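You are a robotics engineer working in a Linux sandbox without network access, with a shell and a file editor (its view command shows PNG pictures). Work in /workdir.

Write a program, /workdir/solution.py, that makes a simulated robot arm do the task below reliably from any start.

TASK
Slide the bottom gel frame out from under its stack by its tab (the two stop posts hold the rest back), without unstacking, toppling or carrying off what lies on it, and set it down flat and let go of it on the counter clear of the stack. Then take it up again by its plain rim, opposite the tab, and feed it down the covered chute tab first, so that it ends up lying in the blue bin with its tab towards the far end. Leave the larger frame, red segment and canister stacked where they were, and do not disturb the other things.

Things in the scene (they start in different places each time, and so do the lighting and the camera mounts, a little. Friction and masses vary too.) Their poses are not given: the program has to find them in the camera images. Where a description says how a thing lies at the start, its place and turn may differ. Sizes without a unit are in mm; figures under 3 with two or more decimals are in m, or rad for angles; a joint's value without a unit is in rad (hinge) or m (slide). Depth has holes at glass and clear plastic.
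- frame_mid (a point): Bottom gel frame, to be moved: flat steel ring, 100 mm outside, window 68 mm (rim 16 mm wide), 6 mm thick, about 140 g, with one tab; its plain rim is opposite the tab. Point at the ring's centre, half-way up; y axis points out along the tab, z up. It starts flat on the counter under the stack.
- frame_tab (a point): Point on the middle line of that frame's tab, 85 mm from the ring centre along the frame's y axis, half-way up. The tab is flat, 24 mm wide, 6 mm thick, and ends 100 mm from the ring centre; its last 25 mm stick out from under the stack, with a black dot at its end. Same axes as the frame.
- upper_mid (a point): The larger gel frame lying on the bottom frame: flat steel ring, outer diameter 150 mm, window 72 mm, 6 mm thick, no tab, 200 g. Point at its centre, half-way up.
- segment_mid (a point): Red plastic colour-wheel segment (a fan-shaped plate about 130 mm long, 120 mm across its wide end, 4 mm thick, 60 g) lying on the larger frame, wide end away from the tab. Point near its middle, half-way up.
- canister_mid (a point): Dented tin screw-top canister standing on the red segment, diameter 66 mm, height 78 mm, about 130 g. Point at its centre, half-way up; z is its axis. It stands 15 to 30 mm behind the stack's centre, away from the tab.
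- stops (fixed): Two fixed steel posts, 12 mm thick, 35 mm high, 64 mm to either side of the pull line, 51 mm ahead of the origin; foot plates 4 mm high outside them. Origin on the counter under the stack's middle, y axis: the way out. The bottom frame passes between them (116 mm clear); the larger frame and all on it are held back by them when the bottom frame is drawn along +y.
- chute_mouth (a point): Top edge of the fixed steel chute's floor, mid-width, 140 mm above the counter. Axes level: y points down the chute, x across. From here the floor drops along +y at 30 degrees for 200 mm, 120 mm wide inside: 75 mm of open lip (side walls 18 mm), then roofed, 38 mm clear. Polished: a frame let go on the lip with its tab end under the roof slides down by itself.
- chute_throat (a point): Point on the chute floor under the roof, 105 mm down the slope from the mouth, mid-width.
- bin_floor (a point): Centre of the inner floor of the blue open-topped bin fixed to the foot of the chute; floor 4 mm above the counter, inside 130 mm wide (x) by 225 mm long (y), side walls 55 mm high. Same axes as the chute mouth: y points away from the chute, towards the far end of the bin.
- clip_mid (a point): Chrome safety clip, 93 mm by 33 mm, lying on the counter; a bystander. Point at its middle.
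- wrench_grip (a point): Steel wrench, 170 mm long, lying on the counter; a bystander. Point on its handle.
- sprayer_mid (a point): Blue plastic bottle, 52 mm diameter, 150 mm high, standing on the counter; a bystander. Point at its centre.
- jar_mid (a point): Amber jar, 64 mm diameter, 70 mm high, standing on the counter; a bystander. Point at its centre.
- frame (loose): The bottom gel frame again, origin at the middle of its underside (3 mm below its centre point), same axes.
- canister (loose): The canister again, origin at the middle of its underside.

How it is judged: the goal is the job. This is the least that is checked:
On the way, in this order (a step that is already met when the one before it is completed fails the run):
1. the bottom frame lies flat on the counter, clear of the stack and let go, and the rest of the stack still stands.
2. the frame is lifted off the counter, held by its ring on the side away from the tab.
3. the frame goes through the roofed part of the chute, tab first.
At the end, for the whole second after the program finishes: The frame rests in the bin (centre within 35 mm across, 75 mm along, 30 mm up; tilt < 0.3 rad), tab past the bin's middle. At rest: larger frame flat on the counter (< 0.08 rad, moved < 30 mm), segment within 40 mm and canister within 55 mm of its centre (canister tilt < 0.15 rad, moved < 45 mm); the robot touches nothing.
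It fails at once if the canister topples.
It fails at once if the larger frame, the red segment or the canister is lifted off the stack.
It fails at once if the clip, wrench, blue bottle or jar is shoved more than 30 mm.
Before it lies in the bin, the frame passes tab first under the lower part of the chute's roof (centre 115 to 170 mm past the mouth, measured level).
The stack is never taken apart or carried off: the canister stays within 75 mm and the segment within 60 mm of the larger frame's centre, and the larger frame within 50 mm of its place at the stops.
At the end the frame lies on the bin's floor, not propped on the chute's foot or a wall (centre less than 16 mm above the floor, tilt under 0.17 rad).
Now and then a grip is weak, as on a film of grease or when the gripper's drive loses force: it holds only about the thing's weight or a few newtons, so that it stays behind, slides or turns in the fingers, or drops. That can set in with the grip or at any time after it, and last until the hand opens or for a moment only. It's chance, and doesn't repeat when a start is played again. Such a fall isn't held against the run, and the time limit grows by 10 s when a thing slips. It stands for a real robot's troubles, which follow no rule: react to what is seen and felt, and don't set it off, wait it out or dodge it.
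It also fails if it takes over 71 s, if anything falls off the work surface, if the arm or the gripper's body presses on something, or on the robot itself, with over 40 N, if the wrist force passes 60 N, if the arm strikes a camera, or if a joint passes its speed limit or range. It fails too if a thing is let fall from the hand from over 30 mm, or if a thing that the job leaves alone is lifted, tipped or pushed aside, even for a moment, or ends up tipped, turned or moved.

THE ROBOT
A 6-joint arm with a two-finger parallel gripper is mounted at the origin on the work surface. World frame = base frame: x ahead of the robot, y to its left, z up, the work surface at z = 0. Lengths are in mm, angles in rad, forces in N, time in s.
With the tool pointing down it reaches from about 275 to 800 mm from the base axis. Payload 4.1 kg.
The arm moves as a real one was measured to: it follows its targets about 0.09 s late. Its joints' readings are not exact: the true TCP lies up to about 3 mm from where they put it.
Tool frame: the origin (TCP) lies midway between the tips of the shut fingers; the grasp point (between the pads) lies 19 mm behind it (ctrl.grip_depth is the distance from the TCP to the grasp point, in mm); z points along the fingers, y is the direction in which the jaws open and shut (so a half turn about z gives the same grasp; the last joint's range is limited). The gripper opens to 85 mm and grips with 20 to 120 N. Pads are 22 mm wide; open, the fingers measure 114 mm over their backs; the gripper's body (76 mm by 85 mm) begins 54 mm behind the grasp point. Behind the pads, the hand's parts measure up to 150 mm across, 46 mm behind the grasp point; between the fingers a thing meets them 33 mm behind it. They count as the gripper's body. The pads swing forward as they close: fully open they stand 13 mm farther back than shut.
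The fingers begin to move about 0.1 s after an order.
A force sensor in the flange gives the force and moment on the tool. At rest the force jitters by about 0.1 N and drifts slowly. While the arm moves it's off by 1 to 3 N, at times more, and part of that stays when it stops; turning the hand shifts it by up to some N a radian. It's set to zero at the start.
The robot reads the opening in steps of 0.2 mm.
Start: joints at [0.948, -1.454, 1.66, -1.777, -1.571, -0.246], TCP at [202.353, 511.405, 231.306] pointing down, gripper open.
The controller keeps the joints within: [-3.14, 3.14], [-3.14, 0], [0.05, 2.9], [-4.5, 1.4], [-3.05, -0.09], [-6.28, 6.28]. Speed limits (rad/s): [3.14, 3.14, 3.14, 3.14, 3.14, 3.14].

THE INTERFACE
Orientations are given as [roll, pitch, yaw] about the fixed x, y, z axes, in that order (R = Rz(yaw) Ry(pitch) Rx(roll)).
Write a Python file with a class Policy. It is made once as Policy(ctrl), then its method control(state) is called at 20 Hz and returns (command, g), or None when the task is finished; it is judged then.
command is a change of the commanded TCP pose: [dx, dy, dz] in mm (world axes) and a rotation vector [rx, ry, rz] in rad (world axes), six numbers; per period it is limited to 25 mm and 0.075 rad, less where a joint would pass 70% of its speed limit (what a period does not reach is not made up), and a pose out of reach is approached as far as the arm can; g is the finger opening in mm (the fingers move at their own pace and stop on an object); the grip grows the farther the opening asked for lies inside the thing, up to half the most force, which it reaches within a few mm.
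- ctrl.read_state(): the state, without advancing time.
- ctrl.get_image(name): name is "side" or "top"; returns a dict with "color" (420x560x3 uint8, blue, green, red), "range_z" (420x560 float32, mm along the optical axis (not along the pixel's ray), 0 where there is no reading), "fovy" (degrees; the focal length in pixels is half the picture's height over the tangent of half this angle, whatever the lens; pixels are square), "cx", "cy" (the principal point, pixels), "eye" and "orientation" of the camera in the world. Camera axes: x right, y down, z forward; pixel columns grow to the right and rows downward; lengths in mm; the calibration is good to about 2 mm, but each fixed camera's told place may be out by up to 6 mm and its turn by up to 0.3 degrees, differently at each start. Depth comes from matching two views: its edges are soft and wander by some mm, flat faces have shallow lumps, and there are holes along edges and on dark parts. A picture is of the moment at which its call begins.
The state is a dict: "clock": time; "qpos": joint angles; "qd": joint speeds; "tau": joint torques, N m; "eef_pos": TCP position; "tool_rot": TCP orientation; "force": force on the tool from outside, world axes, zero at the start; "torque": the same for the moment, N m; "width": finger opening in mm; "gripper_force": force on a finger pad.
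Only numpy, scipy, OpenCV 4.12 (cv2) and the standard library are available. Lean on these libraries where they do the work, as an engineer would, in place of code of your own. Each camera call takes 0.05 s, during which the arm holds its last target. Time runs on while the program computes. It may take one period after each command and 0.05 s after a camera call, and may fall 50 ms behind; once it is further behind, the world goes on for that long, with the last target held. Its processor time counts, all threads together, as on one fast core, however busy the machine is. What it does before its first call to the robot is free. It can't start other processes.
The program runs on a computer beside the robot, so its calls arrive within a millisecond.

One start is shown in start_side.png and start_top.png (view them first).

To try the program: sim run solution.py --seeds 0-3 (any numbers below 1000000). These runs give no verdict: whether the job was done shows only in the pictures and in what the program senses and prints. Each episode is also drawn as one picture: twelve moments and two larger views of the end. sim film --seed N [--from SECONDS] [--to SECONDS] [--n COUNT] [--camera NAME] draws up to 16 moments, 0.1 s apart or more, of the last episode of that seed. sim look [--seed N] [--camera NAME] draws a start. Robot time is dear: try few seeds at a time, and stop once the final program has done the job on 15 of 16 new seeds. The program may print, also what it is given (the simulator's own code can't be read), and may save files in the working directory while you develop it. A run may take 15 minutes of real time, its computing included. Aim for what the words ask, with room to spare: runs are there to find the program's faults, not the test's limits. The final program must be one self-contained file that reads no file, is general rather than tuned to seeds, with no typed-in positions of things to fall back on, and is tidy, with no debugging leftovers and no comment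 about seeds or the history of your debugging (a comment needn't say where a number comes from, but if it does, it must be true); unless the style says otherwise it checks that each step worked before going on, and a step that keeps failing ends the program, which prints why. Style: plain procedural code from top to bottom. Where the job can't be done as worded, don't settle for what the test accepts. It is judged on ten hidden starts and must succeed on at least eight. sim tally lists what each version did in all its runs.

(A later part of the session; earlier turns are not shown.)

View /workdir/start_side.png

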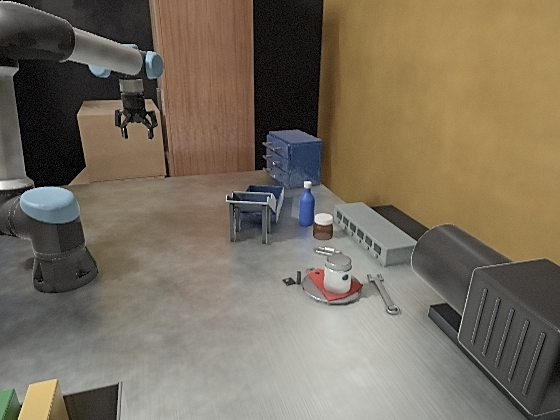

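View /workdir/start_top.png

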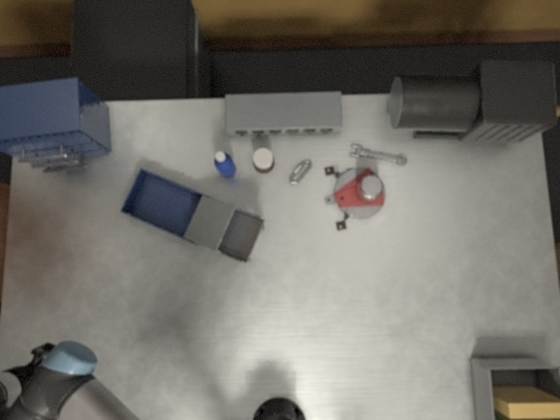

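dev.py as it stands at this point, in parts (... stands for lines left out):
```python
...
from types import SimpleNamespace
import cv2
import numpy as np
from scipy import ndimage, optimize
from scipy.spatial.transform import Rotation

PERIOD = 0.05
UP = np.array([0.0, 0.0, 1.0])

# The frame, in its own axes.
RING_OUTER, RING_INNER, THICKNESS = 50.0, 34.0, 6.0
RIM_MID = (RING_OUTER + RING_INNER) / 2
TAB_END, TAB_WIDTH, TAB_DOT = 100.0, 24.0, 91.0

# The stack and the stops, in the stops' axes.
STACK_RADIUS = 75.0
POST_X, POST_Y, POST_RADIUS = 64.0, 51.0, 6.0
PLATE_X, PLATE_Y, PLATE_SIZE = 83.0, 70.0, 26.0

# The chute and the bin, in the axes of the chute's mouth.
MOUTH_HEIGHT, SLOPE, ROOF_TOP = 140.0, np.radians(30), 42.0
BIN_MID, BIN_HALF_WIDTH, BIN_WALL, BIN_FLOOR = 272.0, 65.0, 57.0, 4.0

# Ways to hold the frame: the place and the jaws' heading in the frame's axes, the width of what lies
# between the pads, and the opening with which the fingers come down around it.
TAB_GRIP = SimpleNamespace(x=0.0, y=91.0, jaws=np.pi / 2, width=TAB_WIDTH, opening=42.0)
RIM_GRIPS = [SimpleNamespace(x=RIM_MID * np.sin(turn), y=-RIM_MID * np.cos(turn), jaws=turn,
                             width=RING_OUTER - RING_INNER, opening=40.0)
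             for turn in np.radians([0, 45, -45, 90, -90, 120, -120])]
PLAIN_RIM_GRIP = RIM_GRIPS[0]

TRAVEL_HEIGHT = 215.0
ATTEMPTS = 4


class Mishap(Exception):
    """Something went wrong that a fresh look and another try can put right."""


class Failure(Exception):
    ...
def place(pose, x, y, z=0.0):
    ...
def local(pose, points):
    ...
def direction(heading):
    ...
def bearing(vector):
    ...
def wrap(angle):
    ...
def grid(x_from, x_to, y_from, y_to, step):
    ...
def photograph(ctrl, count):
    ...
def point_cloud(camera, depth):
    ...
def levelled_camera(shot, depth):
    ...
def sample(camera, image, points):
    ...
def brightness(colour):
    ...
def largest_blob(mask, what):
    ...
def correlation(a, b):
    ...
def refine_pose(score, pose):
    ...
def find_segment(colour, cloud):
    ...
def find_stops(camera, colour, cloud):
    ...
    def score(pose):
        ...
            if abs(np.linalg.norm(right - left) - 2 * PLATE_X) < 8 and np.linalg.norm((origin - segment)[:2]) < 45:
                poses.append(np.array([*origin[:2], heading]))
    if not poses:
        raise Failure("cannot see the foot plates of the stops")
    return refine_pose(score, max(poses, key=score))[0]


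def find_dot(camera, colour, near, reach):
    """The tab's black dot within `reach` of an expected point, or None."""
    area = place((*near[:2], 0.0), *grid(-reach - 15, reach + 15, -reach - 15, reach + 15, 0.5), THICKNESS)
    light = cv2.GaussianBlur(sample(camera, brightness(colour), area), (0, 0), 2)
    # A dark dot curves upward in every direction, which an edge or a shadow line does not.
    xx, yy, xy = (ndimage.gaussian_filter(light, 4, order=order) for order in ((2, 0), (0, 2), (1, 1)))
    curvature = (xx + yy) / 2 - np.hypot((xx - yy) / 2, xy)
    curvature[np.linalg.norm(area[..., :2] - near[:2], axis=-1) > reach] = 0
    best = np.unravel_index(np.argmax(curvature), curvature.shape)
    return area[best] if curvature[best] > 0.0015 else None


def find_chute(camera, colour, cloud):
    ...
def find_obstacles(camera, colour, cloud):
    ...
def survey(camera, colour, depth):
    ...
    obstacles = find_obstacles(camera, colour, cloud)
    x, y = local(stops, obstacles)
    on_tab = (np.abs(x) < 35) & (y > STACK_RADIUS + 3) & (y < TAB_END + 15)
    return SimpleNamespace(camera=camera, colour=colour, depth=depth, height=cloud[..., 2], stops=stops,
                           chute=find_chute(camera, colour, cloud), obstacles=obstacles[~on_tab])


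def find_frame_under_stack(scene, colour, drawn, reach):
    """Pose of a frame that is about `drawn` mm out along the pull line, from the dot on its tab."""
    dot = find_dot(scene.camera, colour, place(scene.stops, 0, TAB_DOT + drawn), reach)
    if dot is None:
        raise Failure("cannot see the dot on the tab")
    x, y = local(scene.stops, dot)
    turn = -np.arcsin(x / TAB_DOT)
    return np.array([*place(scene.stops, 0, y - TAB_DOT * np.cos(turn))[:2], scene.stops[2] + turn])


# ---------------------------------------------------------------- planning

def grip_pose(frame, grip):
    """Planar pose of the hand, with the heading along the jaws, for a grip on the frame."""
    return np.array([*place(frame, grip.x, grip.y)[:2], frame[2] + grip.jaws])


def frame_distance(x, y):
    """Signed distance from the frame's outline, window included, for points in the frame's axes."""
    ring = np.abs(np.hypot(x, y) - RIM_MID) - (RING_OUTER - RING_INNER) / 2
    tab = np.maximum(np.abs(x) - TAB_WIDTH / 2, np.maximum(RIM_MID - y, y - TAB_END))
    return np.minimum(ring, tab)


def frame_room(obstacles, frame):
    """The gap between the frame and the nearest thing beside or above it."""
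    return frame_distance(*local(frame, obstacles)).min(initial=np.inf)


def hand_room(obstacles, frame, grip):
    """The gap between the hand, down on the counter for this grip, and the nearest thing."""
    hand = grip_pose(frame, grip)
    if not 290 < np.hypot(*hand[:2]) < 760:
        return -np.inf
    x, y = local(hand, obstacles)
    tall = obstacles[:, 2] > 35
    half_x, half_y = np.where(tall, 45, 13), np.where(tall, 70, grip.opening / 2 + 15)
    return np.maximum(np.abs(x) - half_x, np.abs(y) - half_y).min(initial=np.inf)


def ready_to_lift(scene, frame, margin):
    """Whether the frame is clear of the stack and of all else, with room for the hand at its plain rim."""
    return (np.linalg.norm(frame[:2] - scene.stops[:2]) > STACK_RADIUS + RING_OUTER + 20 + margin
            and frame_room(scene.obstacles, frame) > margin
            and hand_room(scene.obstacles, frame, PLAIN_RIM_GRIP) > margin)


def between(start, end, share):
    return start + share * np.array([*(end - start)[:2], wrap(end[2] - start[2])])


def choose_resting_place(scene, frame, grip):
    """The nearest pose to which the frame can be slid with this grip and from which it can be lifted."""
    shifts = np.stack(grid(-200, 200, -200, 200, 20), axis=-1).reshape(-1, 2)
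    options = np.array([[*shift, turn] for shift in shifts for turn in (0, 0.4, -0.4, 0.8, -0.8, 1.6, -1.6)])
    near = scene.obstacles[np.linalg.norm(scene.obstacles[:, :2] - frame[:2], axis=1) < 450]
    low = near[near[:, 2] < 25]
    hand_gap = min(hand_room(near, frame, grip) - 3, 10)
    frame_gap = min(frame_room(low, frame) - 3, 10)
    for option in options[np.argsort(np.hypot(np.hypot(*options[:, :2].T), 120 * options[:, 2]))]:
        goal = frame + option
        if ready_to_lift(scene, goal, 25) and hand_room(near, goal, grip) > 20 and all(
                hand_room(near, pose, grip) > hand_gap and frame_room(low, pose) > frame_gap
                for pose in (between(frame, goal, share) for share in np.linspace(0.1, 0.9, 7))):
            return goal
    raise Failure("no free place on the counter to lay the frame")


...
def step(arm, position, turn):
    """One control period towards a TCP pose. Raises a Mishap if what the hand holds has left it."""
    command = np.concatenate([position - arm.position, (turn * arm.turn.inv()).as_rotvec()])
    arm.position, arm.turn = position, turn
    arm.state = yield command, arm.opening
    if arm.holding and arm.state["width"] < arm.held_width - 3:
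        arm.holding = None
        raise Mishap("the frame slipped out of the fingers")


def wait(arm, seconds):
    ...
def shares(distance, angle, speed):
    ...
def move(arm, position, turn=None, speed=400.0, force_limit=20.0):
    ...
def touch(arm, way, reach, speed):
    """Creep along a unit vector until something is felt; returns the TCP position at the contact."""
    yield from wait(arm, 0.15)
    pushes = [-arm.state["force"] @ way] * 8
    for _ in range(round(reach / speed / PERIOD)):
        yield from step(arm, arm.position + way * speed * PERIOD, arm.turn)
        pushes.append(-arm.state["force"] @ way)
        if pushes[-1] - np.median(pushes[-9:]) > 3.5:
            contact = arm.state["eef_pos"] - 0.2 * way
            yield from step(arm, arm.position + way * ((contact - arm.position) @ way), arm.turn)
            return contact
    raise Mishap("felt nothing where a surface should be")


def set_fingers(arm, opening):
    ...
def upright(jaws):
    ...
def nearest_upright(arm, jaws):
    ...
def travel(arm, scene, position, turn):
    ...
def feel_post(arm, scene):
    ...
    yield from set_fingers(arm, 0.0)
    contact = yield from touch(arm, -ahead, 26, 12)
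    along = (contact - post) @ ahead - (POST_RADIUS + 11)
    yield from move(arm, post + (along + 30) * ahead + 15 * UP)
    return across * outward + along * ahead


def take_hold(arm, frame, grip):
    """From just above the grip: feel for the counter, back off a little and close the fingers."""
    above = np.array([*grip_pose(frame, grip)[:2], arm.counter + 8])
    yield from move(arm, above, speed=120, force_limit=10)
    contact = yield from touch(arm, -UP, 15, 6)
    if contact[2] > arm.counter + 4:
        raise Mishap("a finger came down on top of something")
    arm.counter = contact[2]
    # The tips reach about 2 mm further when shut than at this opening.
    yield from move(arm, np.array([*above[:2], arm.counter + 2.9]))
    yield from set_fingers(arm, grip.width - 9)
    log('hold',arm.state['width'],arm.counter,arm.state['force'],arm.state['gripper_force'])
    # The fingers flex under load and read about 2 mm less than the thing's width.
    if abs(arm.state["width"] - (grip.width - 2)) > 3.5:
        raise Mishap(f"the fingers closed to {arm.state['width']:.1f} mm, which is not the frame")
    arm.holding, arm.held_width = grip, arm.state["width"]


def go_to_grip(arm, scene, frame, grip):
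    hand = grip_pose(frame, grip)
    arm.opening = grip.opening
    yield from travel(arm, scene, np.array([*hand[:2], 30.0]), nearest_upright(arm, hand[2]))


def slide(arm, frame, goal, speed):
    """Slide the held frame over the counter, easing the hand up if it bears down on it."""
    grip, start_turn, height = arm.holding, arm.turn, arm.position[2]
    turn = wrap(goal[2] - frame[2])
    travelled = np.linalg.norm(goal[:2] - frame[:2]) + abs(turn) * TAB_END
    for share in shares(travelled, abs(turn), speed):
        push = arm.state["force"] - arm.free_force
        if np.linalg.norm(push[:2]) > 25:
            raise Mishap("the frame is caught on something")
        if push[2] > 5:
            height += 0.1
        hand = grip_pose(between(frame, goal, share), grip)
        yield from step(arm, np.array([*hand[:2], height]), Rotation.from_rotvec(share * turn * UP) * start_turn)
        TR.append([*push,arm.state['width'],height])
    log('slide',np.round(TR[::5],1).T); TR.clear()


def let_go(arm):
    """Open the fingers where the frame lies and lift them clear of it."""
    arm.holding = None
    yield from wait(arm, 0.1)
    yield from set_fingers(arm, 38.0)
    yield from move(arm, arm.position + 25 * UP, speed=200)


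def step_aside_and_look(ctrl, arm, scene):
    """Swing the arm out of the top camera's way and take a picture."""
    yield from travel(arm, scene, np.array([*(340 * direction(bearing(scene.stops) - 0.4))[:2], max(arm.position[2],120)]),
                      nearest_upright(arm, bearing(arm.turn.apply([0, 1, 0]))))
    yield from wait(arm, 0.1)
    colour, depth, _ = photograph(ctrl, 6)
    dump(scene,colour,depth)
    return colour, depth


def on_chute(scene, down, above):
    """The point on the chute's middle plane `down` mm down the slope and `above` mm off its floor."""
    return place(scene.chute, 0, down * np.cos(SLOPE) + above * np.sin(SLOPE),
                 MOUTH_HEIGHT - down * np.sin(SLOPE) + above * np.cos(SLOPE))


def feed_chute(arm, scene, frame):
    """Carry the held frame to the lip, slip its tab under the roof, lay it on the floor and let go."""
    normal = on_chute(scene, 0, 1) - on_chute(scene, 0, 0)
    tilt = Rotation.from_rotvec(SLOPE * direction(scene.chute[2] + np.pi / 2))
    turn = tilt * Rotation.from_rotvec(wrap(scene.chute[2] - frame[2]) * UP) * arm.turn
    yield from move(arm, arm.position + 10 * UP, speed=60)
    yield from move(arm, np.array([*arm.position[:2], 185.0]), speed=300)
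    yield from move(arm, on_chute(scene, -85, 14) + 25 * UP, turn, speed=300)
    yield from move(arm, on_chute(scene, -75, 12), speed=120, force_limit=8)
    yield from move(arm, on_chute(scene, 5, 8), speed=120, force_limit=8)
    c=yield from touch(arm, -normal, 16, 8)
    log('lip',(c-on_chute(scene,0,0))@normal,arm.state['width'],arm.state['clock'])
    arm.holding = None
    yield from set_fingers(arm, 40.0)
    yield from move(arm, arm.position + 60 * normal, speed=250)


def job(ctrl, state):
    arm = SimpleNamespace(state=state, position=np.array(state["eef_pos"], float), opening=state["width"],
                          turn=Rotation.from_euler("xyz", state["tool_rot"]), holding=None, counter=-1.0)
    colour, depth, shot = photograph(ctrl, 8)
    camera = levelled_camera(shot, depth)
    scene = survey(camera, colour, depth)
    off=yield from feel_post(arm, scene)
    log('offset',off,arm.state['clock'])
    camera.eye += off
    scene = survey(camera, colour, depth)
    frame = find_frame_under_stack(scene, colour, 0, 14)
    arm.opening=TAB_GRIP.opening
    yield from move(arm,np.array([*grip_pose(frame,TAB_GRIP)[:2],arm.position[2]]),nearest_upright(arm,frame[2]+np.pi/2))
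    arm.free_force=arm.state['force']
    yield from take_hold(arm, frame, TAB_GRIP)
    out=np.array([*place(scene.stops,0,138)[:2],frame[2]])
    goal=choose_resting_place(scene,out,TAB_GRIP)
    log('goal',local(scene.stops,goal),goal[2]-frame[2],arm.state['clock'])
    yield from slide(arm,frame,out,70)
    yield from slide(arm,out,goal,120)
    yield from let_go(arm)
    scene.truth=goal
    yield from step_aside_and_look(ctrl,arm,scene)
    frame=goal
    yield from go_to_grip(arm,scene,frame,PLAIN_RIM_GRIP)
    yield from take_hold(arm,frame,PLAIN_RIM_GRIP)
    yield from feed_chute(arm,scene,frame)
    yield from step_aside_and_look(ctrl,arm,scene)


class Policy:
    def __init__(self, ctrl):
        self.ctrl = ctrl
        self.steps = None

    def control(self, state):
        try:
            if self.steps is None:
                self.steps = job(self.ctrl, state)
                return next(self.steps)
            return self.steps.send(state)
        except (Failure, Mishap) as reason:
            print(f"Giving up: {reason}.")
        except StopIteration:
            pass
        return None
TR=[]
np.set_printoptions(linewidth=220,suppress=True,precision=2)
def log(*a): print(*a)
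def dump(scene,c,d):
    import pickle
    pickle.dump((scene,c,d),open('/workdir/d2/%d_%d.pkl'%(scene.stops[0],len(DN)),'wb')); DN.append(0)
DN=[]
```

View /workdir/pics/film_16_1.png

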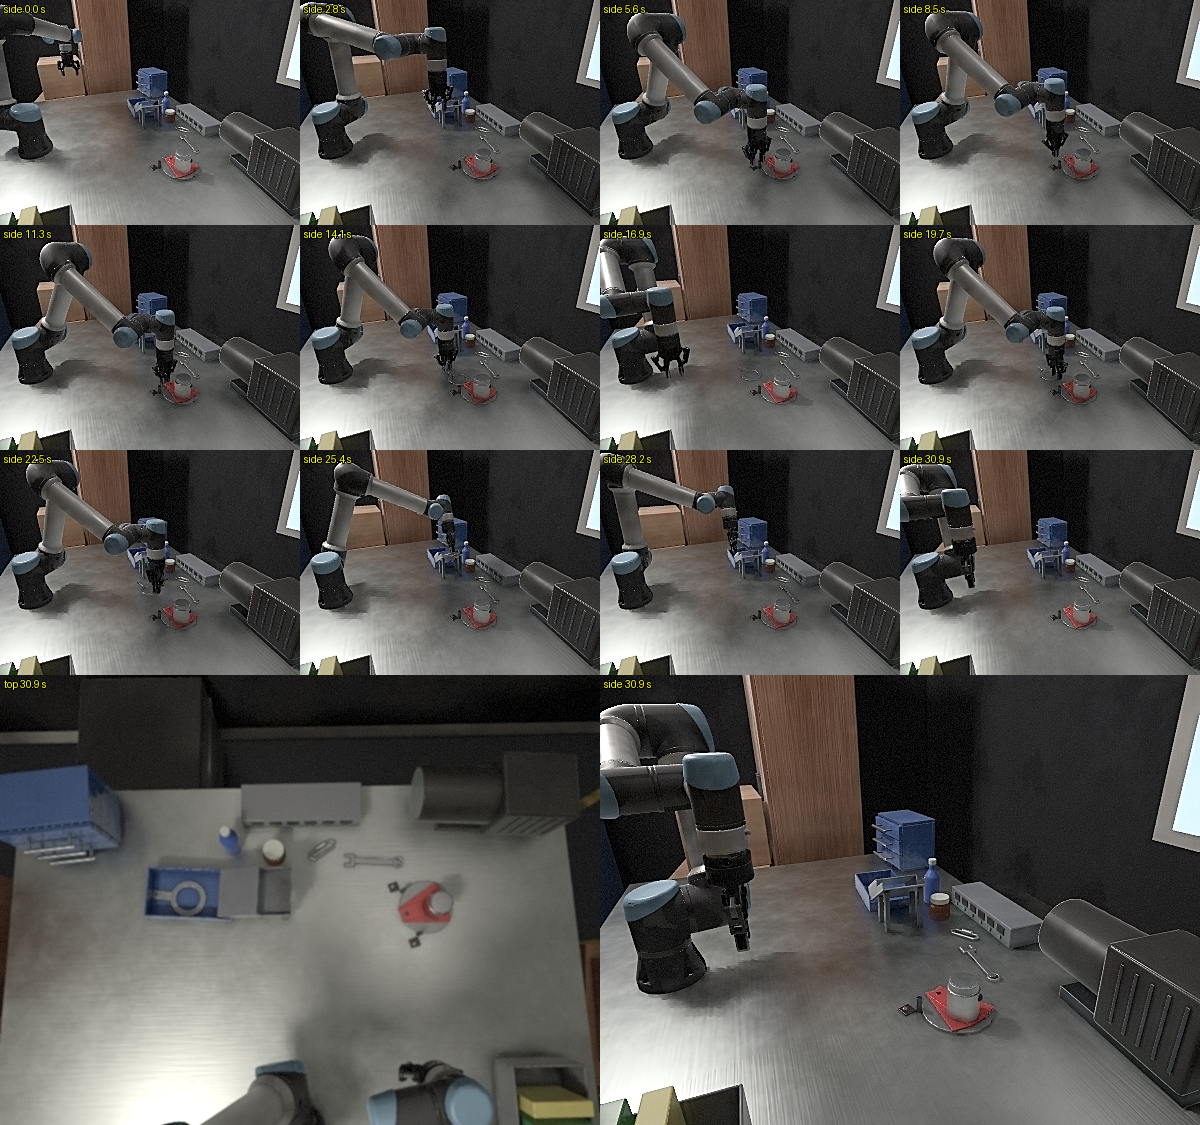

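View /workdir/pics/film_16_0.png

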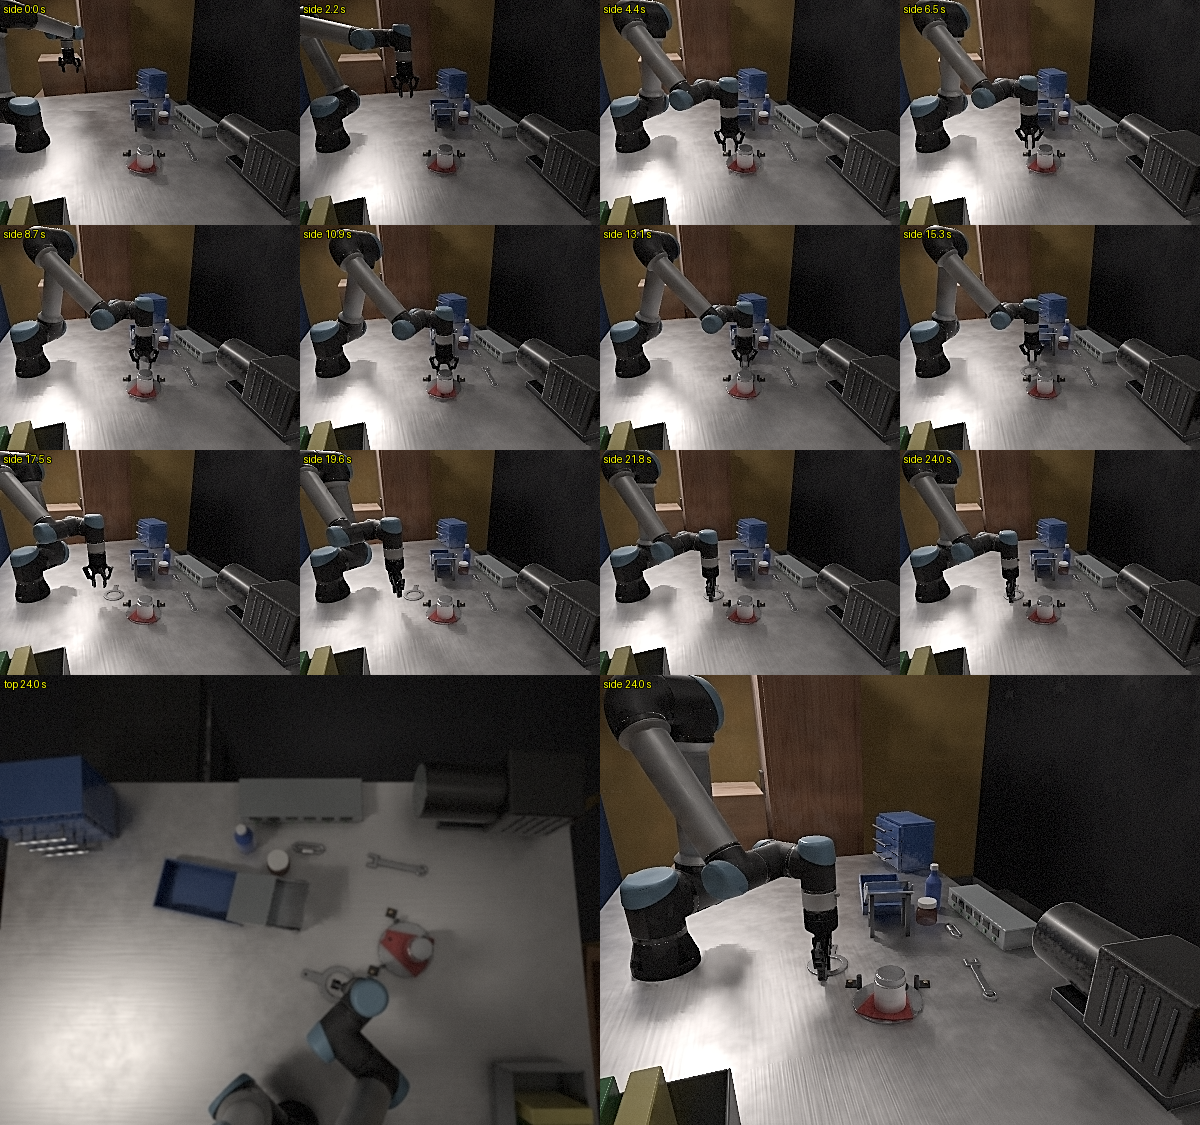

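```bash
cd /workdir; ls d2; cat > v2.py <<'E'
from dev import *
import pickle,glob
T=[]
for f in sorted(glob.glob('d2/*_0.pkl')):
    sc,c,d=pickle.load(open(f,'rb')); cam=sc.camera
    X,Y=grid(-80,80,-80,130,.5); W=place(sc.truth,X,Y,5.)
    t=np.clip(np.dstack([sample(cam,c[...,k],W) for k in range(3)])*1.3,0,255).astype(np.uint8)
    dl=sample(cam,brightness(c)-brightness(sc.colour),W); dl=np.clip(128+dl*400,0,255).astype(np.uint8); dl=np.dstack([dl]*3)
    h=point_cloud(cam,d)[...,2]
    o=[t,dl]+[cv2.applyColorMap(np.clip(sample(cam,np.nan_to_num(a),W)*20+60,0,255).astype(np.uint8),cv2.COLORMAP_TURBO) for a in(h,h-sc.height)]
    e=(abs(frame_distance(X,Y))<.3)&((X+Y)%3<1)
    for i in o: i[e]=(0,255,0)
    T.append(np.hstack(o))
cv2.imwrite('a.png',np.vstack(T))
E
python3 v2.py; sim film --seed 0 --from 22.4 --to 24 --n 6
```

View /workdir/a.png

```text
464_0.pkl
505_0.pkl
505_1.pkl
583_0.pkl
583_1.pkl
picture: /workdir/pics/part_0_0.png
```

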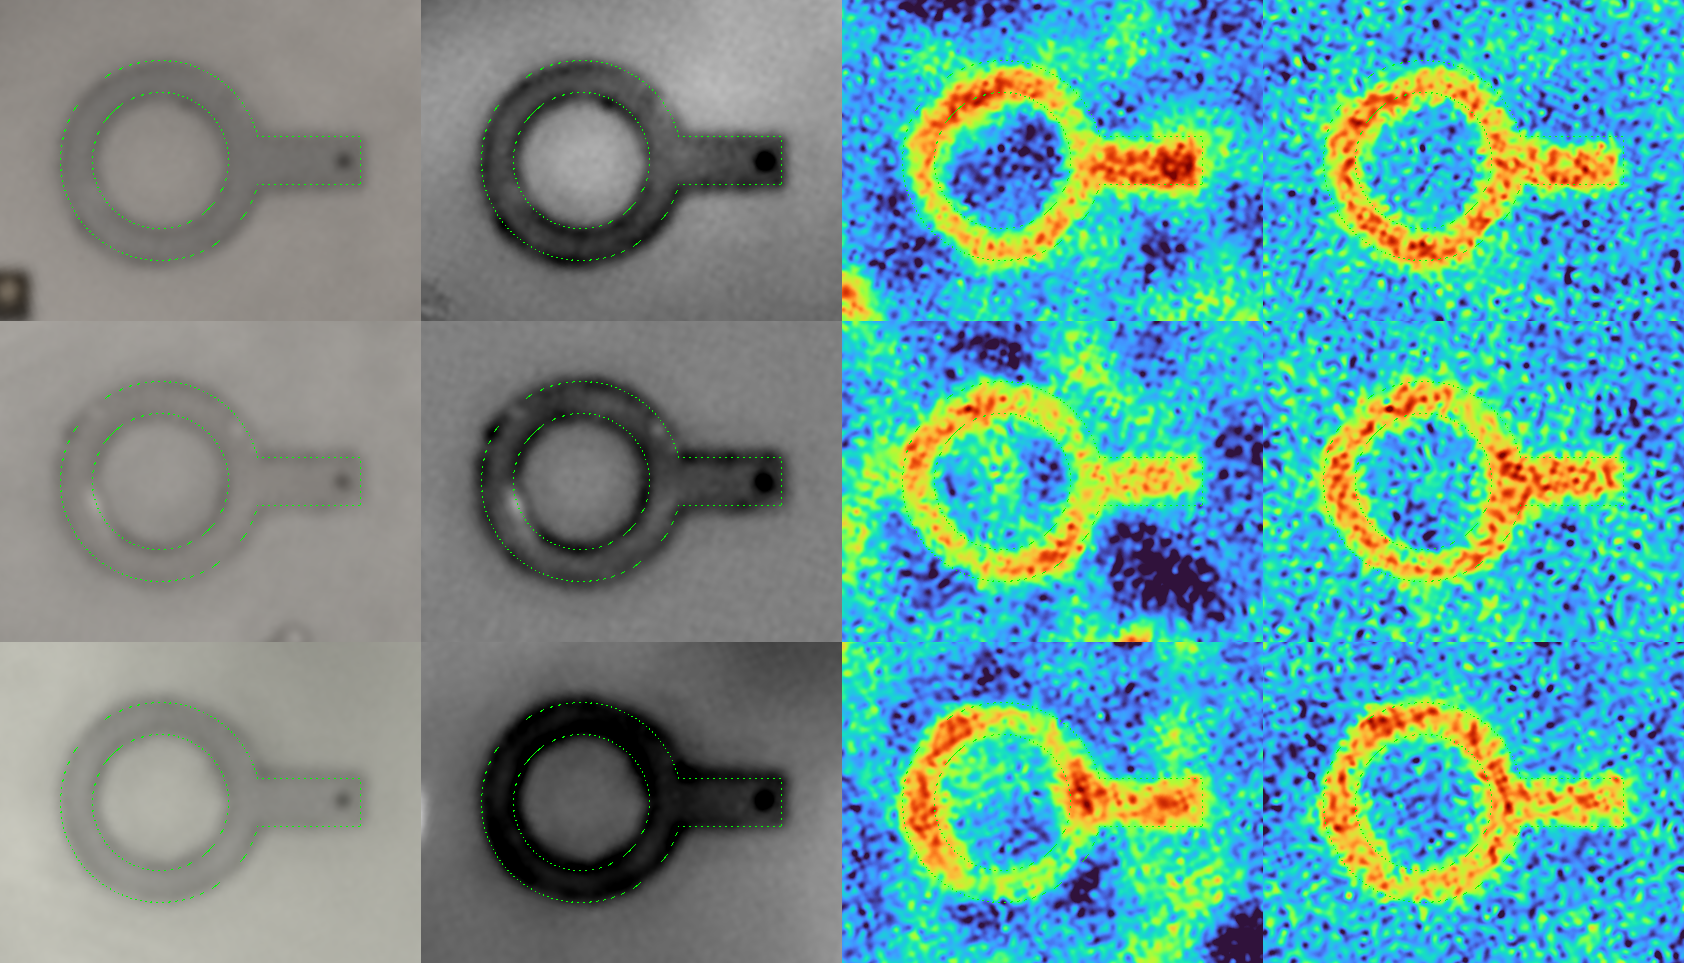

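View /workdir/pics/part_0_0.png

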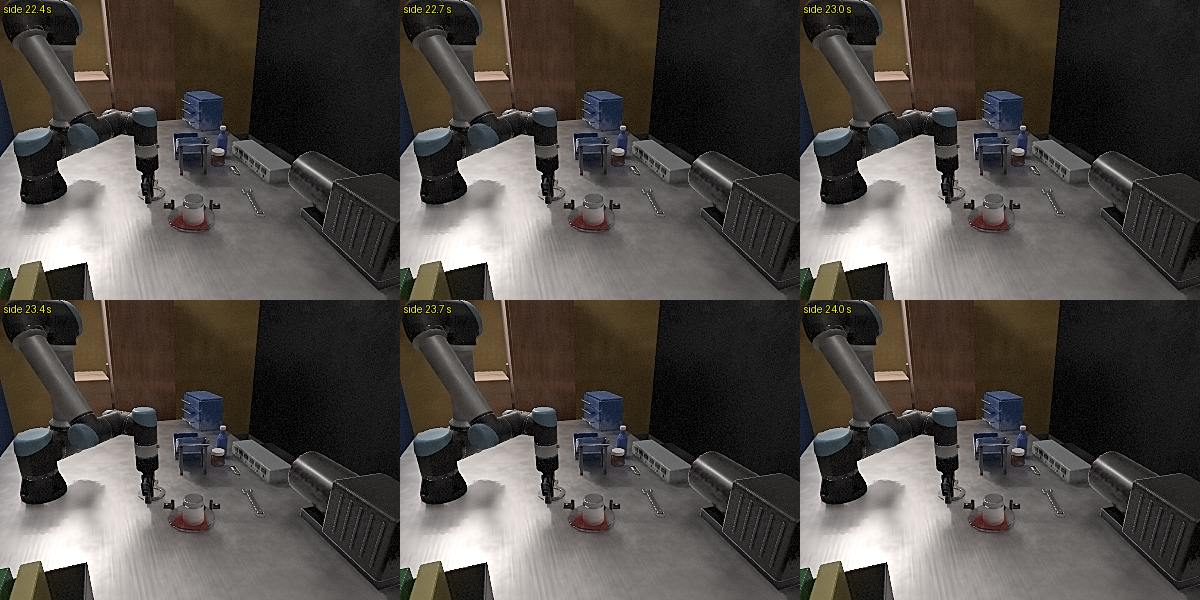

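```bash
cd /workdir; python3 - <<'E'
s=open('dev.py').read()
def rep(a,b,n=1):
    global s
    assert s.count(a)>=1,a
    s=s.replace(a,b)
def cut(a,b,new):
    global s
    i=s.index(a); j=s.index(b,i); s=s[:i]+new+s[j:]
rep("100.0, 24.0, 91.0","100.0, 24.0, 91.5")
rep('''((contact - arm.position) @ way), arm.turn)
''','''((contact - arm.position) @ way - 0.7), arm.turn)
            yield from wait(arm, 0.15)
''')
rep("touch(arm, -UP, 15, 6)","touch(arm, -UP, 15, 5)")
rep("about 2 mm less","about 3 mm less"); rep("(grip.width - 2)) > 3.5","(grip.width - 3)) > 3.5")
rep('''def find_dot(camera, colour, near, reach):
    """The tab's black dot within `reach` of an expected point, or None."""
''','''def find_dot(scene, colour, near, reach):
    """The tab's black dot, outside the stack and within `reach` of an expected point."""
''')
rep("sample(camera, brightness(colour), area), (0, 0), 2)","sample(scene.camera, brightness(colour), area), (0, 0), 2)")
rep('''    best = np.unravel_index(np.argmax(curvature), curvature.shape)
    return area[best] if curvature[best] > 0.0015 else None
''','''    curvature[np.hypot(*local(scene.stops, area)) < STACK_RADIUS + 6] = 0
    best = np.unravel_index(np.argmax(curvature), curvature.shape)
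    log('dot',curvature[best]*1000,local(scene.stops,area[best]))
    if curvature[best] < 0.001:
        raise Failure("cannot see the dot on the tab")
    return area[best]
''')
cut("def find_frame_under_stack","# ---------------------------------------------------------------- planning",'''def find_frame_under_stack(scene, colour, drawn, reach):
    """Pose of a frame that is about `drawn` mm out along the pull line, from the dot on its tab."""
    x, y = local(scene.stops, find_dot(scene, colour, place(scene.stops, 0, TAB_DOT + drawn), reach))
    turn = -np.arcsin(x / TAB_DOT)
    return np.array([*place(scene.stops, 0, y - TAB_DOT * np.cos(turn))[:2], scene.stops[2] + turn])


def find_frame(scene, colour, depth):
    """Pose of the frame on the counter or in the bin and the height of its highest part, or None.

    It is found by what has changed since the first picture, which also cancels the fixed lumps in the depth.
    """
    camera = scene.camera
    height = point_cloud(camera, depth)[..., 2]
    open_view = ndimage.binary_erosion((height < 60) & (scene.height < 12))
    rise = np.where(open_view, np.clip(height - scene.height, -4, THICKNESS + 4), 0)
    shade = brightness(colour) - brightness(scene.colour)

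    def shape(x, y):
        return 0.5 - 0.5 * np.tanh(frame_distance(x, y) / 3)

    area = place((0.0, 0.0, np.pi / 2), *grid(60, 900, -700, 700, 4.0), THICKNESS)
    rise_map = sample(camera, rise, area)
    patch = place((0.0, 0.0, np.pi / 2), *grid(-112, 112, -112, 112, 4.0))
    candidates = []
    for heading in np.radians(np.arange(0, 360, 12)):
        x, y = local((0.0, 0.0, heading), patch)
        band = frame_distance(x, y) < 12
        response = cv2.filter2D(rise_map, -1, band * (shape(x, y) - shape(x, y)[band].mean()))
        best = np.unravel_index(np.argmax(response), response.shape)
        candidates.append((response[best], *area[best][:2], heading))

    x, y = grid(-62, 62, -62, 112, 2.0)
    band = frame_distance(x, y) < 9
    x, y = x[band][None], y[band][None]
    template = shape(x, y)

    def match(image, pose):
        points = place(pose, x, y, THICKNESS)
        seen = sample(camera, open_view, points) > 0.5
        return correlation(sample(camera, image, points)[seen], template[seen]) if seen.mean() > 0.4 else 0.0

    # The steel can look lighter or darker than what it lies on.
    pose, _ = refine_pose(lambda p: match(rise, p) + abs(match(shade, p)), np.array(max(candidates)[1:]))
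    log('frame',pose,match(rise,pose),match(shade,pose))
    if match(rise, pose) < 0.45:
        return None
    points = place(pose, x, y, THICKNESS)
    on_steel = (template > 0.8) & (sample(camera, open_view, points) > 0.9)
    top = sample(camera, cv2.GaussianBlur(np.nan_to_num(height), (0, 0), 1), points)[on_steel]
    return pose, np.percentile(top, 85)


''')
cut("def take_hold","def on_chute",'''def go_to_grip(arm, scene, frame, grip):
    """Bring the open fingers above the grip."""
    hand = grip_pose(frame, grip)
    arm.opening = grip.opening
    yield from travel(arm, scene, np.array([*hand[:2], 30.0]), nearest_upright(arm, hand[2]))


def take_hold(arm, frame, grip):
    """From just above the grip: feel for the counter, back off a little and close the fingers."""
    above = np.array([*grip_pose(frame, grip)[:2], arm.counter + 9])
    yield from move(arm, above, speed=100, force_limit=10)
    contact = yield from touch(arm, -UP, 15, 5)
    if contact[2] > arm.counter + 4.5:
        raise Mishap("a finger came down on top of something")
    arm.counter = contact[2]
    # The tips reach about 2 mm further when shut than at this opening.
    yield from move(arm, np.array([*above[:2], arm.counter + 2.9]))
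    arm.free_force = arm.state["force"]
    yield from set_fingers(arm, grip.width - 9)
    yield from wait(arm, 0.1)
    log('hold',arm.state['width'],arm.counter,arm.state['gripper_force'],arm.state['clock'])
    # The fingers flex under load and read about 3 mm less than the thing's width.
    if abs(arm.state["width"] - (grip.width - 2)) > 4.5:
        raise Mishap(f"the fingers closed to {arm.state['width']:.1f} mm, which is not the frame")
    if arm.state["gripper_force"] < 20:
        raise Mishap("the grip is weak")
    arm.holding, arm.held_width = grip, arm.state["width"]


def slide(arm, frame, goal, speed):
    """Slide the held frame over the counter, easing the hand up if it bears down on it."""
    grip, start_turn, height = arm.holding, arm.turn, arm.position[2]
    turn = wrap(goal[2] - frame[2])
    travelled = np.linalg.norm(goal[:2] - frame[:2]) + abs(turn) * TAB_END
    for share in shares(travelled, abs(turn), speed):
        push = arm.state["force"] - arm.free_force
        if np.linalg.norm(push[:2]) > 20:
            raise Mishap("the frame is caught on something")
        if push[2] > 7:
            height += 0.1
        hand = grip_pose(between(frame, goal, share), grip)
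        yield from step(arm, np.array([*hand[:2], height]), Rotation.from_rotvec(share * turn * UP) * start_turn)


def let_go(arm, lift):
    """Open the fingers where the frame lies and draw them back out of it."""
    arm.holding = None
    yield from wait(arm, 0.1)
    yield from set_fingers(arm, max(40.0, arm.opening))
    yield from move(arm, arm.position - lift * arm.turn.apply(UP), speed=250)


def step_aside_and_look(ctrl, arm, scene, swing=-0.4):
    """Take a picture with the arm out of the way, swung about its base by `swing` from the stack."""
    aside = 350 * direction(bearing(scene.stops) + swing) + max(arm.position[2], 120) * UP
    yield from travel(arm, scene, aside, upright(bearing(arm.turn.apply([0, 1, 0]))))
    yield from wait(arm, 0.1)
    colour, depth, _ = photograph(ctrl, 6)
    dump(scene,colour,depth)
    return colour, depth


def locate_frame(ctrl, arm, scene):
    """Look for the frame, a second time with the arm elsewhere in case the arm hides it."""
    for swing in (-0.4, 1.4):
        found = find_frame(scene, *(yield from step_aside_and_look(ctrl, arm, scene, swing)))
        if found is not None:
            return found
    raise Failure("cannot see the frame on the counter or in the bin")


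def draw_from_stack(ctrl, arm, scene):
    """Pull the frame out from under the stack by its tab; returns its pose, with the tab still held."""
    frame = find_frame_under_stack(scene, scene.colour, 0, 14)
    hand = grip_pose(frame, TAB_GRIP)
    arm.opening = TAB_GRIP.opening
    yield from move(arm, np.array([*hand[:2], arm.position[2]]), nearest_upright(arm, hand[2]))
    for _ in range(ATTEMPTS):
        out = np.array([*place(scene.stops, 0, DRAWN_OUT)[:2], frame[2]])
        log('room',hand_room(scene.obstacles,out,TAB_GRIP),local(scene.stops,scene.chute))
        try:
            yield from take_hold(arm, frame, TAB_GRIP)
            yield from slide(arm, frame, out, 70)
            return out
        except Mishap as mishap:
            print(f"While drawing the frame out: {mishap}.")
        drawn = local(scene.stops, arm.state["eef_pos"])[1] - TAB_GRIP.y
        yield from let_go(arm, 25)
        colour, _ = yield from step_aside_and_look(ctrl, arm, scene)
        frame = find_frame_under_stack(scene, colour, drawn - 14, 26)
        yield from go_to_grip(arm, scene, frame, TAB_GRIP)
    raise Failure("could not draw the frame out from under the stack")


def slide_into_the_open(arm, scene, frame):
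    """Take the frame wherever the hand has room, and slide it to where it can be lifted."""
    for grip in [TAB_GRIP] + RIM_GRIPS:
        if hand_room(scene.obstacles, frame, grip) > 5:
            goal = choose_resting_place(scene, frame, grip)
            if goal is not None:
                yield from go_to_grip(arm, scene, frame, grip)
                yield from take_hold(arm, frame, grip)
                yield from slide(arm, frame, goal, 120)
                return
    raise Failure("the frame lies where the hand cannot get it out")


''')
rep('''    raise Failure("no free place on the counter to lay the frame")
''',"    return None\n")
rep("and from which it can be lifted.\"\"\"","and from which it can be lifted, or None.\"\"\"")
rep("STACK_RADIUS + RING_OUTER + 20 + margin","STACK_RADIUS + RING_OUTER + 30 + margin")
rep("TRAVEL_HEIGHT = 215.0\n","DRAWN_OUT = STACK_RADIUS + RING_OUTER + 10\nTRAVEL_HEIGHT = 215.0\n")
rep("y=91.0, jaws","y=TAB_DOT, jaws")
cut("    c=yield from touch(arm, -normal","class Policy",'''    c=yield from touch(arm, -normal, 16, 8)
    log('lip',(c-on_chute(scene,0,0))@normal,arm.state['width'],arm.state['clock'])


def in_bin(scene, frame):
    x, y = local(scene.chute, frame)
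    return abs(x) < BIN_HALF_WIDTH and abs(y - BIN_MID) < BIN_HALF_LENGTH


def job(ctrl, state):
    arm = SimpleNamespace(state=state, position=np.array(state["eef_pos"], float), opening=state["width"],
                          turn=Rotation.from_euler("xyz", state["tool_rot"]),
                          holding=None, held_width=None, free_force=None, counter=-1.0)

    # Survey the scene, then correct the camera's place by touching a post whose place it has told.
    colour, depth, shot = photograph(ctrl, 8)
    camera = levelled_camera(shot, depth)
    off=yield from feel_post(arm, survey(camera, colour, depth))
    camera.eye += off
    log('offset',off,arm.state['clock'])
    scene = survey(camera, colour, depth)

    # Draw the frame out and leave it on the counter, clear of the stack.
    frame = yield from draw_from_stack(ctrl, arm, scene)
    goal = choose_resting_place(scene, frame, TAB_GRIP)
    log('goal',goal,local(scene.stops,goal),arm.state['clock'])
    try:
        if goal is not None:
            yield from slide(arm, frame, goal, 120)
    except Mishap as mishap:
        print(f"While laying the frame aside: {mishap}.")
    yield from let_go(arm, 25)
    frame, top = yield from locate_frame(ctrl, arm, scene)

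    # Take it by the plain rim and feed it down the chute, until it is seen in the bin.
    for _ in range(ATTEMPTS):
        log('top',top,arm.state['clock'])
        try:
            if top < THICKNESS + 6 and ready_to_lift(scene, frame, 5):
                yield from go_to_grip(arm, scene, frame, PLAIN_RIM_GRIP)
                yield from take_hold(arm, frame, PLAIN_RIM_GRIP)
                yield from feed_chute(arm, scene, frame)
            else:
                yield from slide_into_the_open(arm, scene, frame)
        except Mishap as mishap:
            print(f"While taking the frame to the chute: {mishap}.")
        yield from let_go(arm, 50)
        frame, top = yield from locate_frame(ctrl, arm, scene)
        if in_bin(scene, frame):
            break
    else:
        raise Failure("could not get the frame down the chute")

    log('bin',local(scene.chute,frame),wrap(frame[2]-scene.chute[2]),top)
    if top > BIN_FLOOR + THICKNESS + 8:
        raise Failure("the frame is in the bin but does not lie flat on its floor")
    if local(scene.chute, place(frame, 0, TAB_DOT))[1] < max(BIN_MID, local(scene.chute, frame)[1]):
        raise Failure("the frame is in the bin but its tab is not towards the far end")
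    print("The frame lies in the bin, tab towards the far end.")


''')
rep("BIN_MID, BIN_HALF_WIDTH, BIN_WALL, BIN_FLOOR = 272.0, 65.0,","BIN_MID, BIN_HALF_LENGTH, BIN_HALF_WIDTH, BIN_WALL, BIN_FLOOR = 272.0, 112.5, 65.0,")
rep('''    arm.state = yield command, arm.opening
''','''    arm.state = yield command, arm.opening
    if arm.holding and (abs(arm.state['width']-arm.held_width)>.5 or arm.state['gripper_force']<45) and len(TR)<14: TR.append(0); log('  !',round(arm.state['clock'],2),arm.state['width'],round(arm.state['gripper_force']),arm.state['eef_pos'])
''')
rep("def log(*a): print(*a)","def log(*a): print(*[np.round(np.array(x,float),2) if not isinstance(x,str) else x for x in a])")
open('dev.py','w').write(s)
E
cat > v3.py <<'E'
from dev import *
import pickle,glob,time
for f in sorted(glob.glob('d2/*.pkl')):
    sc,c,d=pickle.load(open(f,'rb')); t=time.process_time(); r=find_frame(sc,c,d)
    print(f,r and (np.round(local(sc.truth,r[0]),1),np.degrees(wrap(r[0][2]-sc.truth[2])).round(1),r[1],np.round(local(sc.chute,r[0]))),time.process_time()-t)
    print(' neg',find_frame(sc,sc.colour+np.random.randn(*c.shape).astype('f'),sc.depth+np.random.randn(*d.shape)))
E
python3 v3.py
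```

```text
frame [ 374.51 -129.4     1.24] 0.79 -0.71
d2/464_0.pkl (array([ 3.7, -0.2]), np.float64(0.4), np.float32(6.874025), array([-171., -127.])) 0.18560172200000014
frame [ 294.27 -698.8     0.08] 0.03 0.04
 neg None
frame [ 554.31 -224.87    1.2 ] 0.79 -0.49
d2/505_0.pkl (array([ 1.2, -1.3]), np.float64(2.3), np.float32(5.513428), array([ 104., -233.])) 0.19217896299999992
frame [ 286.93 -663.22    5.24] 0.12 0.05
 neg None
frame [520.67 304.9    1.48] 0.81 0.95
d2/505_1.pkl (array([-241.,  471.]), np.float64(18.1), np.float32(10.518257), array([ -2., 287.])) 0.1760385069999999
frame [ 586.2  -151.33    3.2 ] 0.14 -0.04
 neg None
frame [ 521.04 -207.14    1.89] 0.82 -0.73
d2/583_0.pkl (array([-0.7, -0.1]), np.float64(0.7), np.float32(6.4677086), array([ -84., -215.])) 0.17835331799999965
frame [582.91 562.15   4.56] 0.13 -0.08
 neg None
frame [619.99 297.65   1.43] 0.81 0.91
d2/583_1.pkl (array([245.6, 451.5]), np.float64(-25.6), np.float32(10.296654), array([ -4., 293.])) 0.17917150899999967
frame [168.22 -42.03   5.83] 0.14 0.01
 neg None
```

```bash
cd /workdir; python3 - <<'E'
s=open('dev.py').read()
i=s.index("    # The steel can look lighter"); j=s.index("    points = place(pose, x, y, THICKNESS)\n    on_steel")
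s=s[:i]+'''    pose, quality = refine_pose(lambda p: match(rise, p), np.array(max(candidates)[1:]))
    if quality < 0.45:
        return None
    # Colour edges are truer than depth edges; the steel can look lighter or darker than what it lies on.
    sharper, q2 = refine_pose(lambda p: abs(match(shade, p)), pose)
    log('frame',pose,quality,sharper,q2)
    if q2 > 0.4 and np.linalg.norm(sharper[:2] - pose[:2]) < 7:
        pose = sharper
'''+s[j:]
s=s.replace('''brightness(scene.colour)

''','''brightness(scene.colour)
    shade = np.clip(shade - cv2.GaussianBlur(shade, (0, 0), 6), -0.2, 0.2)

''')
open('dev.py','w').write(s)
E
python3 v3.py; sim run dev.py --seeds 3-8
```

```text
frame [ 374.64 -128.73    1.24] 0.8 [ 373.79 -129.5     1.25] 0.7
d2/464_0.pkl (array([ 3.1, -0.5]), np.float64(0.9), np.float32(6.8526697), array([-172., -127.])) 0.19034753399999993
 neg None
frame [ 555.08 -223.18    1.2 ] 0.81 [ 551.72 -228.86    1.21] 0.43
d2/505_0.pkl (array([ 0.4, -6. ]), np.float64(2.6), np.float32(5.255309), array([ 102., -238.])) 0.18402939100000015
 neg None
frame [520.44 304.43   1.47] 0.81 [520.87 304.84   1.48] 0.95
d2/505_1.pkl (array([-240.8,  471.1]), np.float64(18.3), np.float32(10.512463), array([ -2., 287.])) 0.17587666700000004
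 neg None
frame [ 521.66 -207.72    1.88] 0.83 [ 520.37 -206.31    1.9 ] 0.71
d2/583_0.pkl (array([-1.1,  0.9]), np.float64(1.6), np.float32(6.432057), array([ -85., -214.])) 0.17067626599999963
 neg None
frame [620.72 298.04   1.41] 0.81 [619.37 297.67   1.43] 0.94
d2/583_1.pkl (array([245. , 451.7]), np.float64(-25.4), np.float32(10.301849), array([ -5., 293.])) 0.1803531490000001
 neg None
seed 3: ran (33.44 s, 0.29 s of it while the program computed)
  peaks (forces smoothed over 0.04 s; joint_speed as a share of its limit): {'wrist_N': 14.35, 'joint_speed': 0.65}
  printed:
    offset [-0.29  0.02  0.  ] 8.05
    dot 3.83 [ 1.45 90.87]
    room 30.61 [101.32 293.37]
    hold 21.25 -0.64 58.91 11.75
      ! 11.9 22.27 40.0 [ 386.17 -177.35    2.47]
      ! 11.95 22.27 36.0 [ 386.12 -177.02    2.44]
      ! 12.0 22.44 36.0 [ 386.07 -176.52    2.44]
      ! 12.05 22.44 36.0 [ 386.01 -175.83    2.45]
      ! 12.1 22.44 36.0 [ 385.95 -174.95    2.45]
      ! 12.15 22.44 36.0 [ 385.84 -173.9     2.43]
      ! 12.2 22.44 36.0 [ 385.76 -172.71    2.46]
      ! 12.25 22.44 36.0 [ 385.62 -171.3     2.44]
      ! 12.3 22.44 36.0 [ 385.5  -169.8     2.44]
      ! 12.35 22.44 36.0 [ 385.34 -168.11    2.45]
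      ! 12.4 22.44 36.0 [ 385.16 -166.25    2.43]
      ! 12.45 22.44 36.0 [ 384.96 -164.21    2.4 ]
      ! 12.5 22.44 36.0 [ 384.77 -162.08    2.4 ]
      ! 12.55 22.44 36.0 [ 384.58 -159.78    2.4 ]
    goal [340.77 -93.54   1.24] [-36.38 178.32] 14.8
    frame [340.48 -93.38   1.22] 0.82 [335.49 -98.81   1.34] 0.49
    top 5.87 18.7
    hold 12.58 -0.54 58.6 24.49
    lip 2.97 12.58 29.19
    frame [562.37 299.1    1.18] 0.82 [563.13 298.9    1.22] 0.97
    bin [  0.07 282.39] -0.01 10.09
    The frame lies in the bin, tab towards the far end.
seed 4: ran (34.72 s, 0.27 s of it while the program computed)
  peaks (forces smoothed over 0.04 s; joint_speed as a share of its limit): {'wrist_N': 8.27, 'joint_speed': 0.63}
  printed:
    offset [4.79 0.98 0.  ] 7.65
    dot 3.34 [ 3.48 91.92]
    room 24.38 [-96.1  323.63]
    hold 21.25 -0.29 58.96 11.3
    goal [641.75 -79.49   2.21] [ 54.81 181.86] 14.35
    frame [643.68 -78.82   2.2 ] 0.86 [643.15 -79.04   2.21] 0.87
    top 6.92 19.25
    hold 12.58 0.15 59.31 25.13
    lip 2.65 12.58 30.48
    frame [644.31 329.16   1.64] 0.84 [641.38 328.15   1.62] 0.96
    bin [ 14.11 281.68] 0.49 10.78
    The frame lies in the bin, tab towards the far end.
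seed 5: ran (34.08 s, 0.33 s of it while the program computed)
  peaks (forces smoothed over 0.04 s; joint_speed as a share of its limit): {'wrist_N': 8.95, 'joint_speed': 0.63}
  printed:
    offset [3.1  1.47 0.  ] 7.91
    dot 3.29 [ 3.11 90.91]
    room 80.75 [-203.06  464.7 ]
    hold 21.25 -0.3 58.62 11.56
    goal [ 604.52 -130.23    1.4 ] [ 34.27 180.01] 14.61
    frame [ 605.53 -129.31    1.41] 0.82 [ 603.67 -133.26    1.4 ] 0.7
    top 5.79 17.86
    hold 12.58 -0.05 59.13 23.66
      ! 27.06 12.07 59.0 [376.83 125.45 216.96]
      ! 27.11 12.07 59.0 [377.23 126.18 213.64]
      ! 27.16 12.07 59.0 [377.74 127.12 209.21]
      ! 27.21 12.07 59.0 [378.25 128.19 204.02]
      ! 27.26 12.07 59.0 [378.8  129.28 198.84]
      ! 27.31 12.07 59.0 [379.22 130.25 194.18]
      ! 27.36 12.07 60.0 [379.59 130.97 190.72]
      ! 27.41 12.07 60.0 [379.85 131.44 188.79]
      ! 27.46 12.07 60.0 [380.09 131.84 187.88]
      ! 27.51 12.07 60.0 [380.53 132.59 187.23]
      ! 27.56 12.07 60.0 [381.26 133.88 186.26]
      ! 27.61 12.07 60.0 [382.27 135.76 184.94]
      ! 27.66 12.07 60.0 [383.57 138.19 183.19]
      ! 27.71 12.07 60.0 [385.13 141.16 181.03]
    lip 1.92 12.07 29.66
    frame [520.45 427.89   1.  ] 0.82 [517.24 430.29   0.95] 0.96
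    bin [-18.15 269.22] -0.14 10.42
    The frame lies in the bin, tab towards the far end.
seed 6: ran (32.47 s, 0.32 s of it while the program computed)
  peaks (forces smoothed over 0.04 s; joint_speed as a share of its limit): {'wrist_N': 10.14, 'joint_speed': 0.59}
  printed:
    offset [ 3.23 -1.08  0.  ] 7.95
    dot 2.54 [ 4.01 91.94]
    room 49.89 [ 59.89 326.41]
    hold 21.25 -0.54 58.52 11.65
    goal [ 400.19 -101.88    1.54] [-59.43 175.84] 14.7
    frame [ 402.24 -101.43    1.54] 0.85 [405.37 -90.18   1.58] 0.45
    top 6.18 17.5
    hold 12.58 -0.46 58.82 23.29
    lip 1.69 12.58 28.19
    frame [584.   307.07   1.28] 0.84 [582.17 306.53   1.25] 0.96
    bin [ -5.22 264.19] -0.05 10.67
    The frame lies in the bin, tab towards the far end.
seed 7: ran (39.59 s, 0.39 s of it while the program computed)
  peaks (forces smoothed over 0.04 s; joint_speed as a share of its limit): {'wrist_N': 15.29, 'joint_speed': 0.64}
  printed:
    offset [6.09 2.21 0.  ] 7.35
    dot 3.68 [-3.69 92.46]
    room 128.04 [-92.62 426.58]
    hold 21.25 -0.58 58.52 11.0
    goal [453.18 -94.81   1.46] [ -9.04 194.31] 14.05
    frame [453.7  -94.97   1.45] 0.81 [447.49 -96.44   1.43] 0.72
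    top 5.38 17.1
    hold 12.58 -0.41 58.88 22.87
      ! 22.97 13.94 31.0 [ 441.51 -138.      2.98]
      ! 23.02 13.94 28.0 [ 441.42 -137.95    4.12]
      ! 23.07 13.94 27.0 [ 441.41 -137.92    6.09]
      ! 23.12 13.94 27.0 [ 441.46 -137.95    8.43]
      ! 23.17 13.94 26.0 [ 441.53 -138.01   10.52]
      ! 23.22 13.94 19.0 [ 441.56 -138.03   11.89]
      ! 23.27 8.16 0.0 [ 441.53 -138.03   13.19]
    While taking the frame to the chute: the frame slipped out of the fingers.
    frame [449.86 -92.53   1.39] 0.83 [443.16 -93.27   1.38] 0.72
    top 5.4 25.22
    hold 12.92 -0.44 60.08 30.16
      ! 32.51 12.07 62.0 [379.24  70.31 216.6 ]
      ! 32.56 12.07 60.0 [377.34  77.12 217.64]
      ! 32.61 12.07 60.0 [375.94  82.36 218.47]
      ! 32.66 12.07 60.0 [374.95  85.91 219.01]
      ! 32.71 12.07 60.0 [374.43  87.84 219.27]
      ! 32.76 12.07 60.0 [374.36  88.73 218.78]
      ! 32.81 12.07 60.0 [374.53  89.29 216.96]
    lip 3.75 12.07 35.16
    frame [540.03 398.7    1.09] 0.81 [539.98 399.19   1.09] 0.95
    bin [ -0.22 285.44] 0.01 9.92
    The frame lies in the bin, tab towards the far end.
seed 8: ran (32.97 s, 0.33 s of it while the program computed)
  peaks (forces smoothed over 0.04 s; joint_speed as a share of its limit): {'wrist_N': 8.27, 'joint_speed': 0.59}
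  printed:
    offset [0.62 2.63 0.  ] 8.15
    dot 3.68 [ 2.45 90.79]
    room 127.5 [ 37.85 445.19]
    hold 21.42 -0.39 58.57 11.8
    goal [ 482.52 -152.51    1.63] [  5.18 194.78] 14.85
    frame [ 484.04 -150.8     1.62] 0.81 [ 489.95 -143.61    1.73] 0.56
    top 6.18 17.65
    hold 12.58 -0.27 58.65 23.45
    lip 2.96 12.58 28.55
    frame [596.17 373.24   1.17] 0.86 [594.69 374.42   1.19] 0.96
    bin [ -4.63 292.66] -0.01 9.95
    The frame lies in the bin, tab towards the far end.
seed 3 drawn, picture: /workdir/pics/film_22_3.png
seed 4 drawn, picture: /workdir/pics/film_22_4.png
seed 5 drawn, picture: /workdir/pics/film_22_5.png
seed 6 drawn, picture: /workdir/pics/film_22_6.png
seed 7 drawn, picture: /workdir/pics/film_22_7.png
seed 8 drawn, picture: /workdir/pics/film_22_8.png
6 run
```

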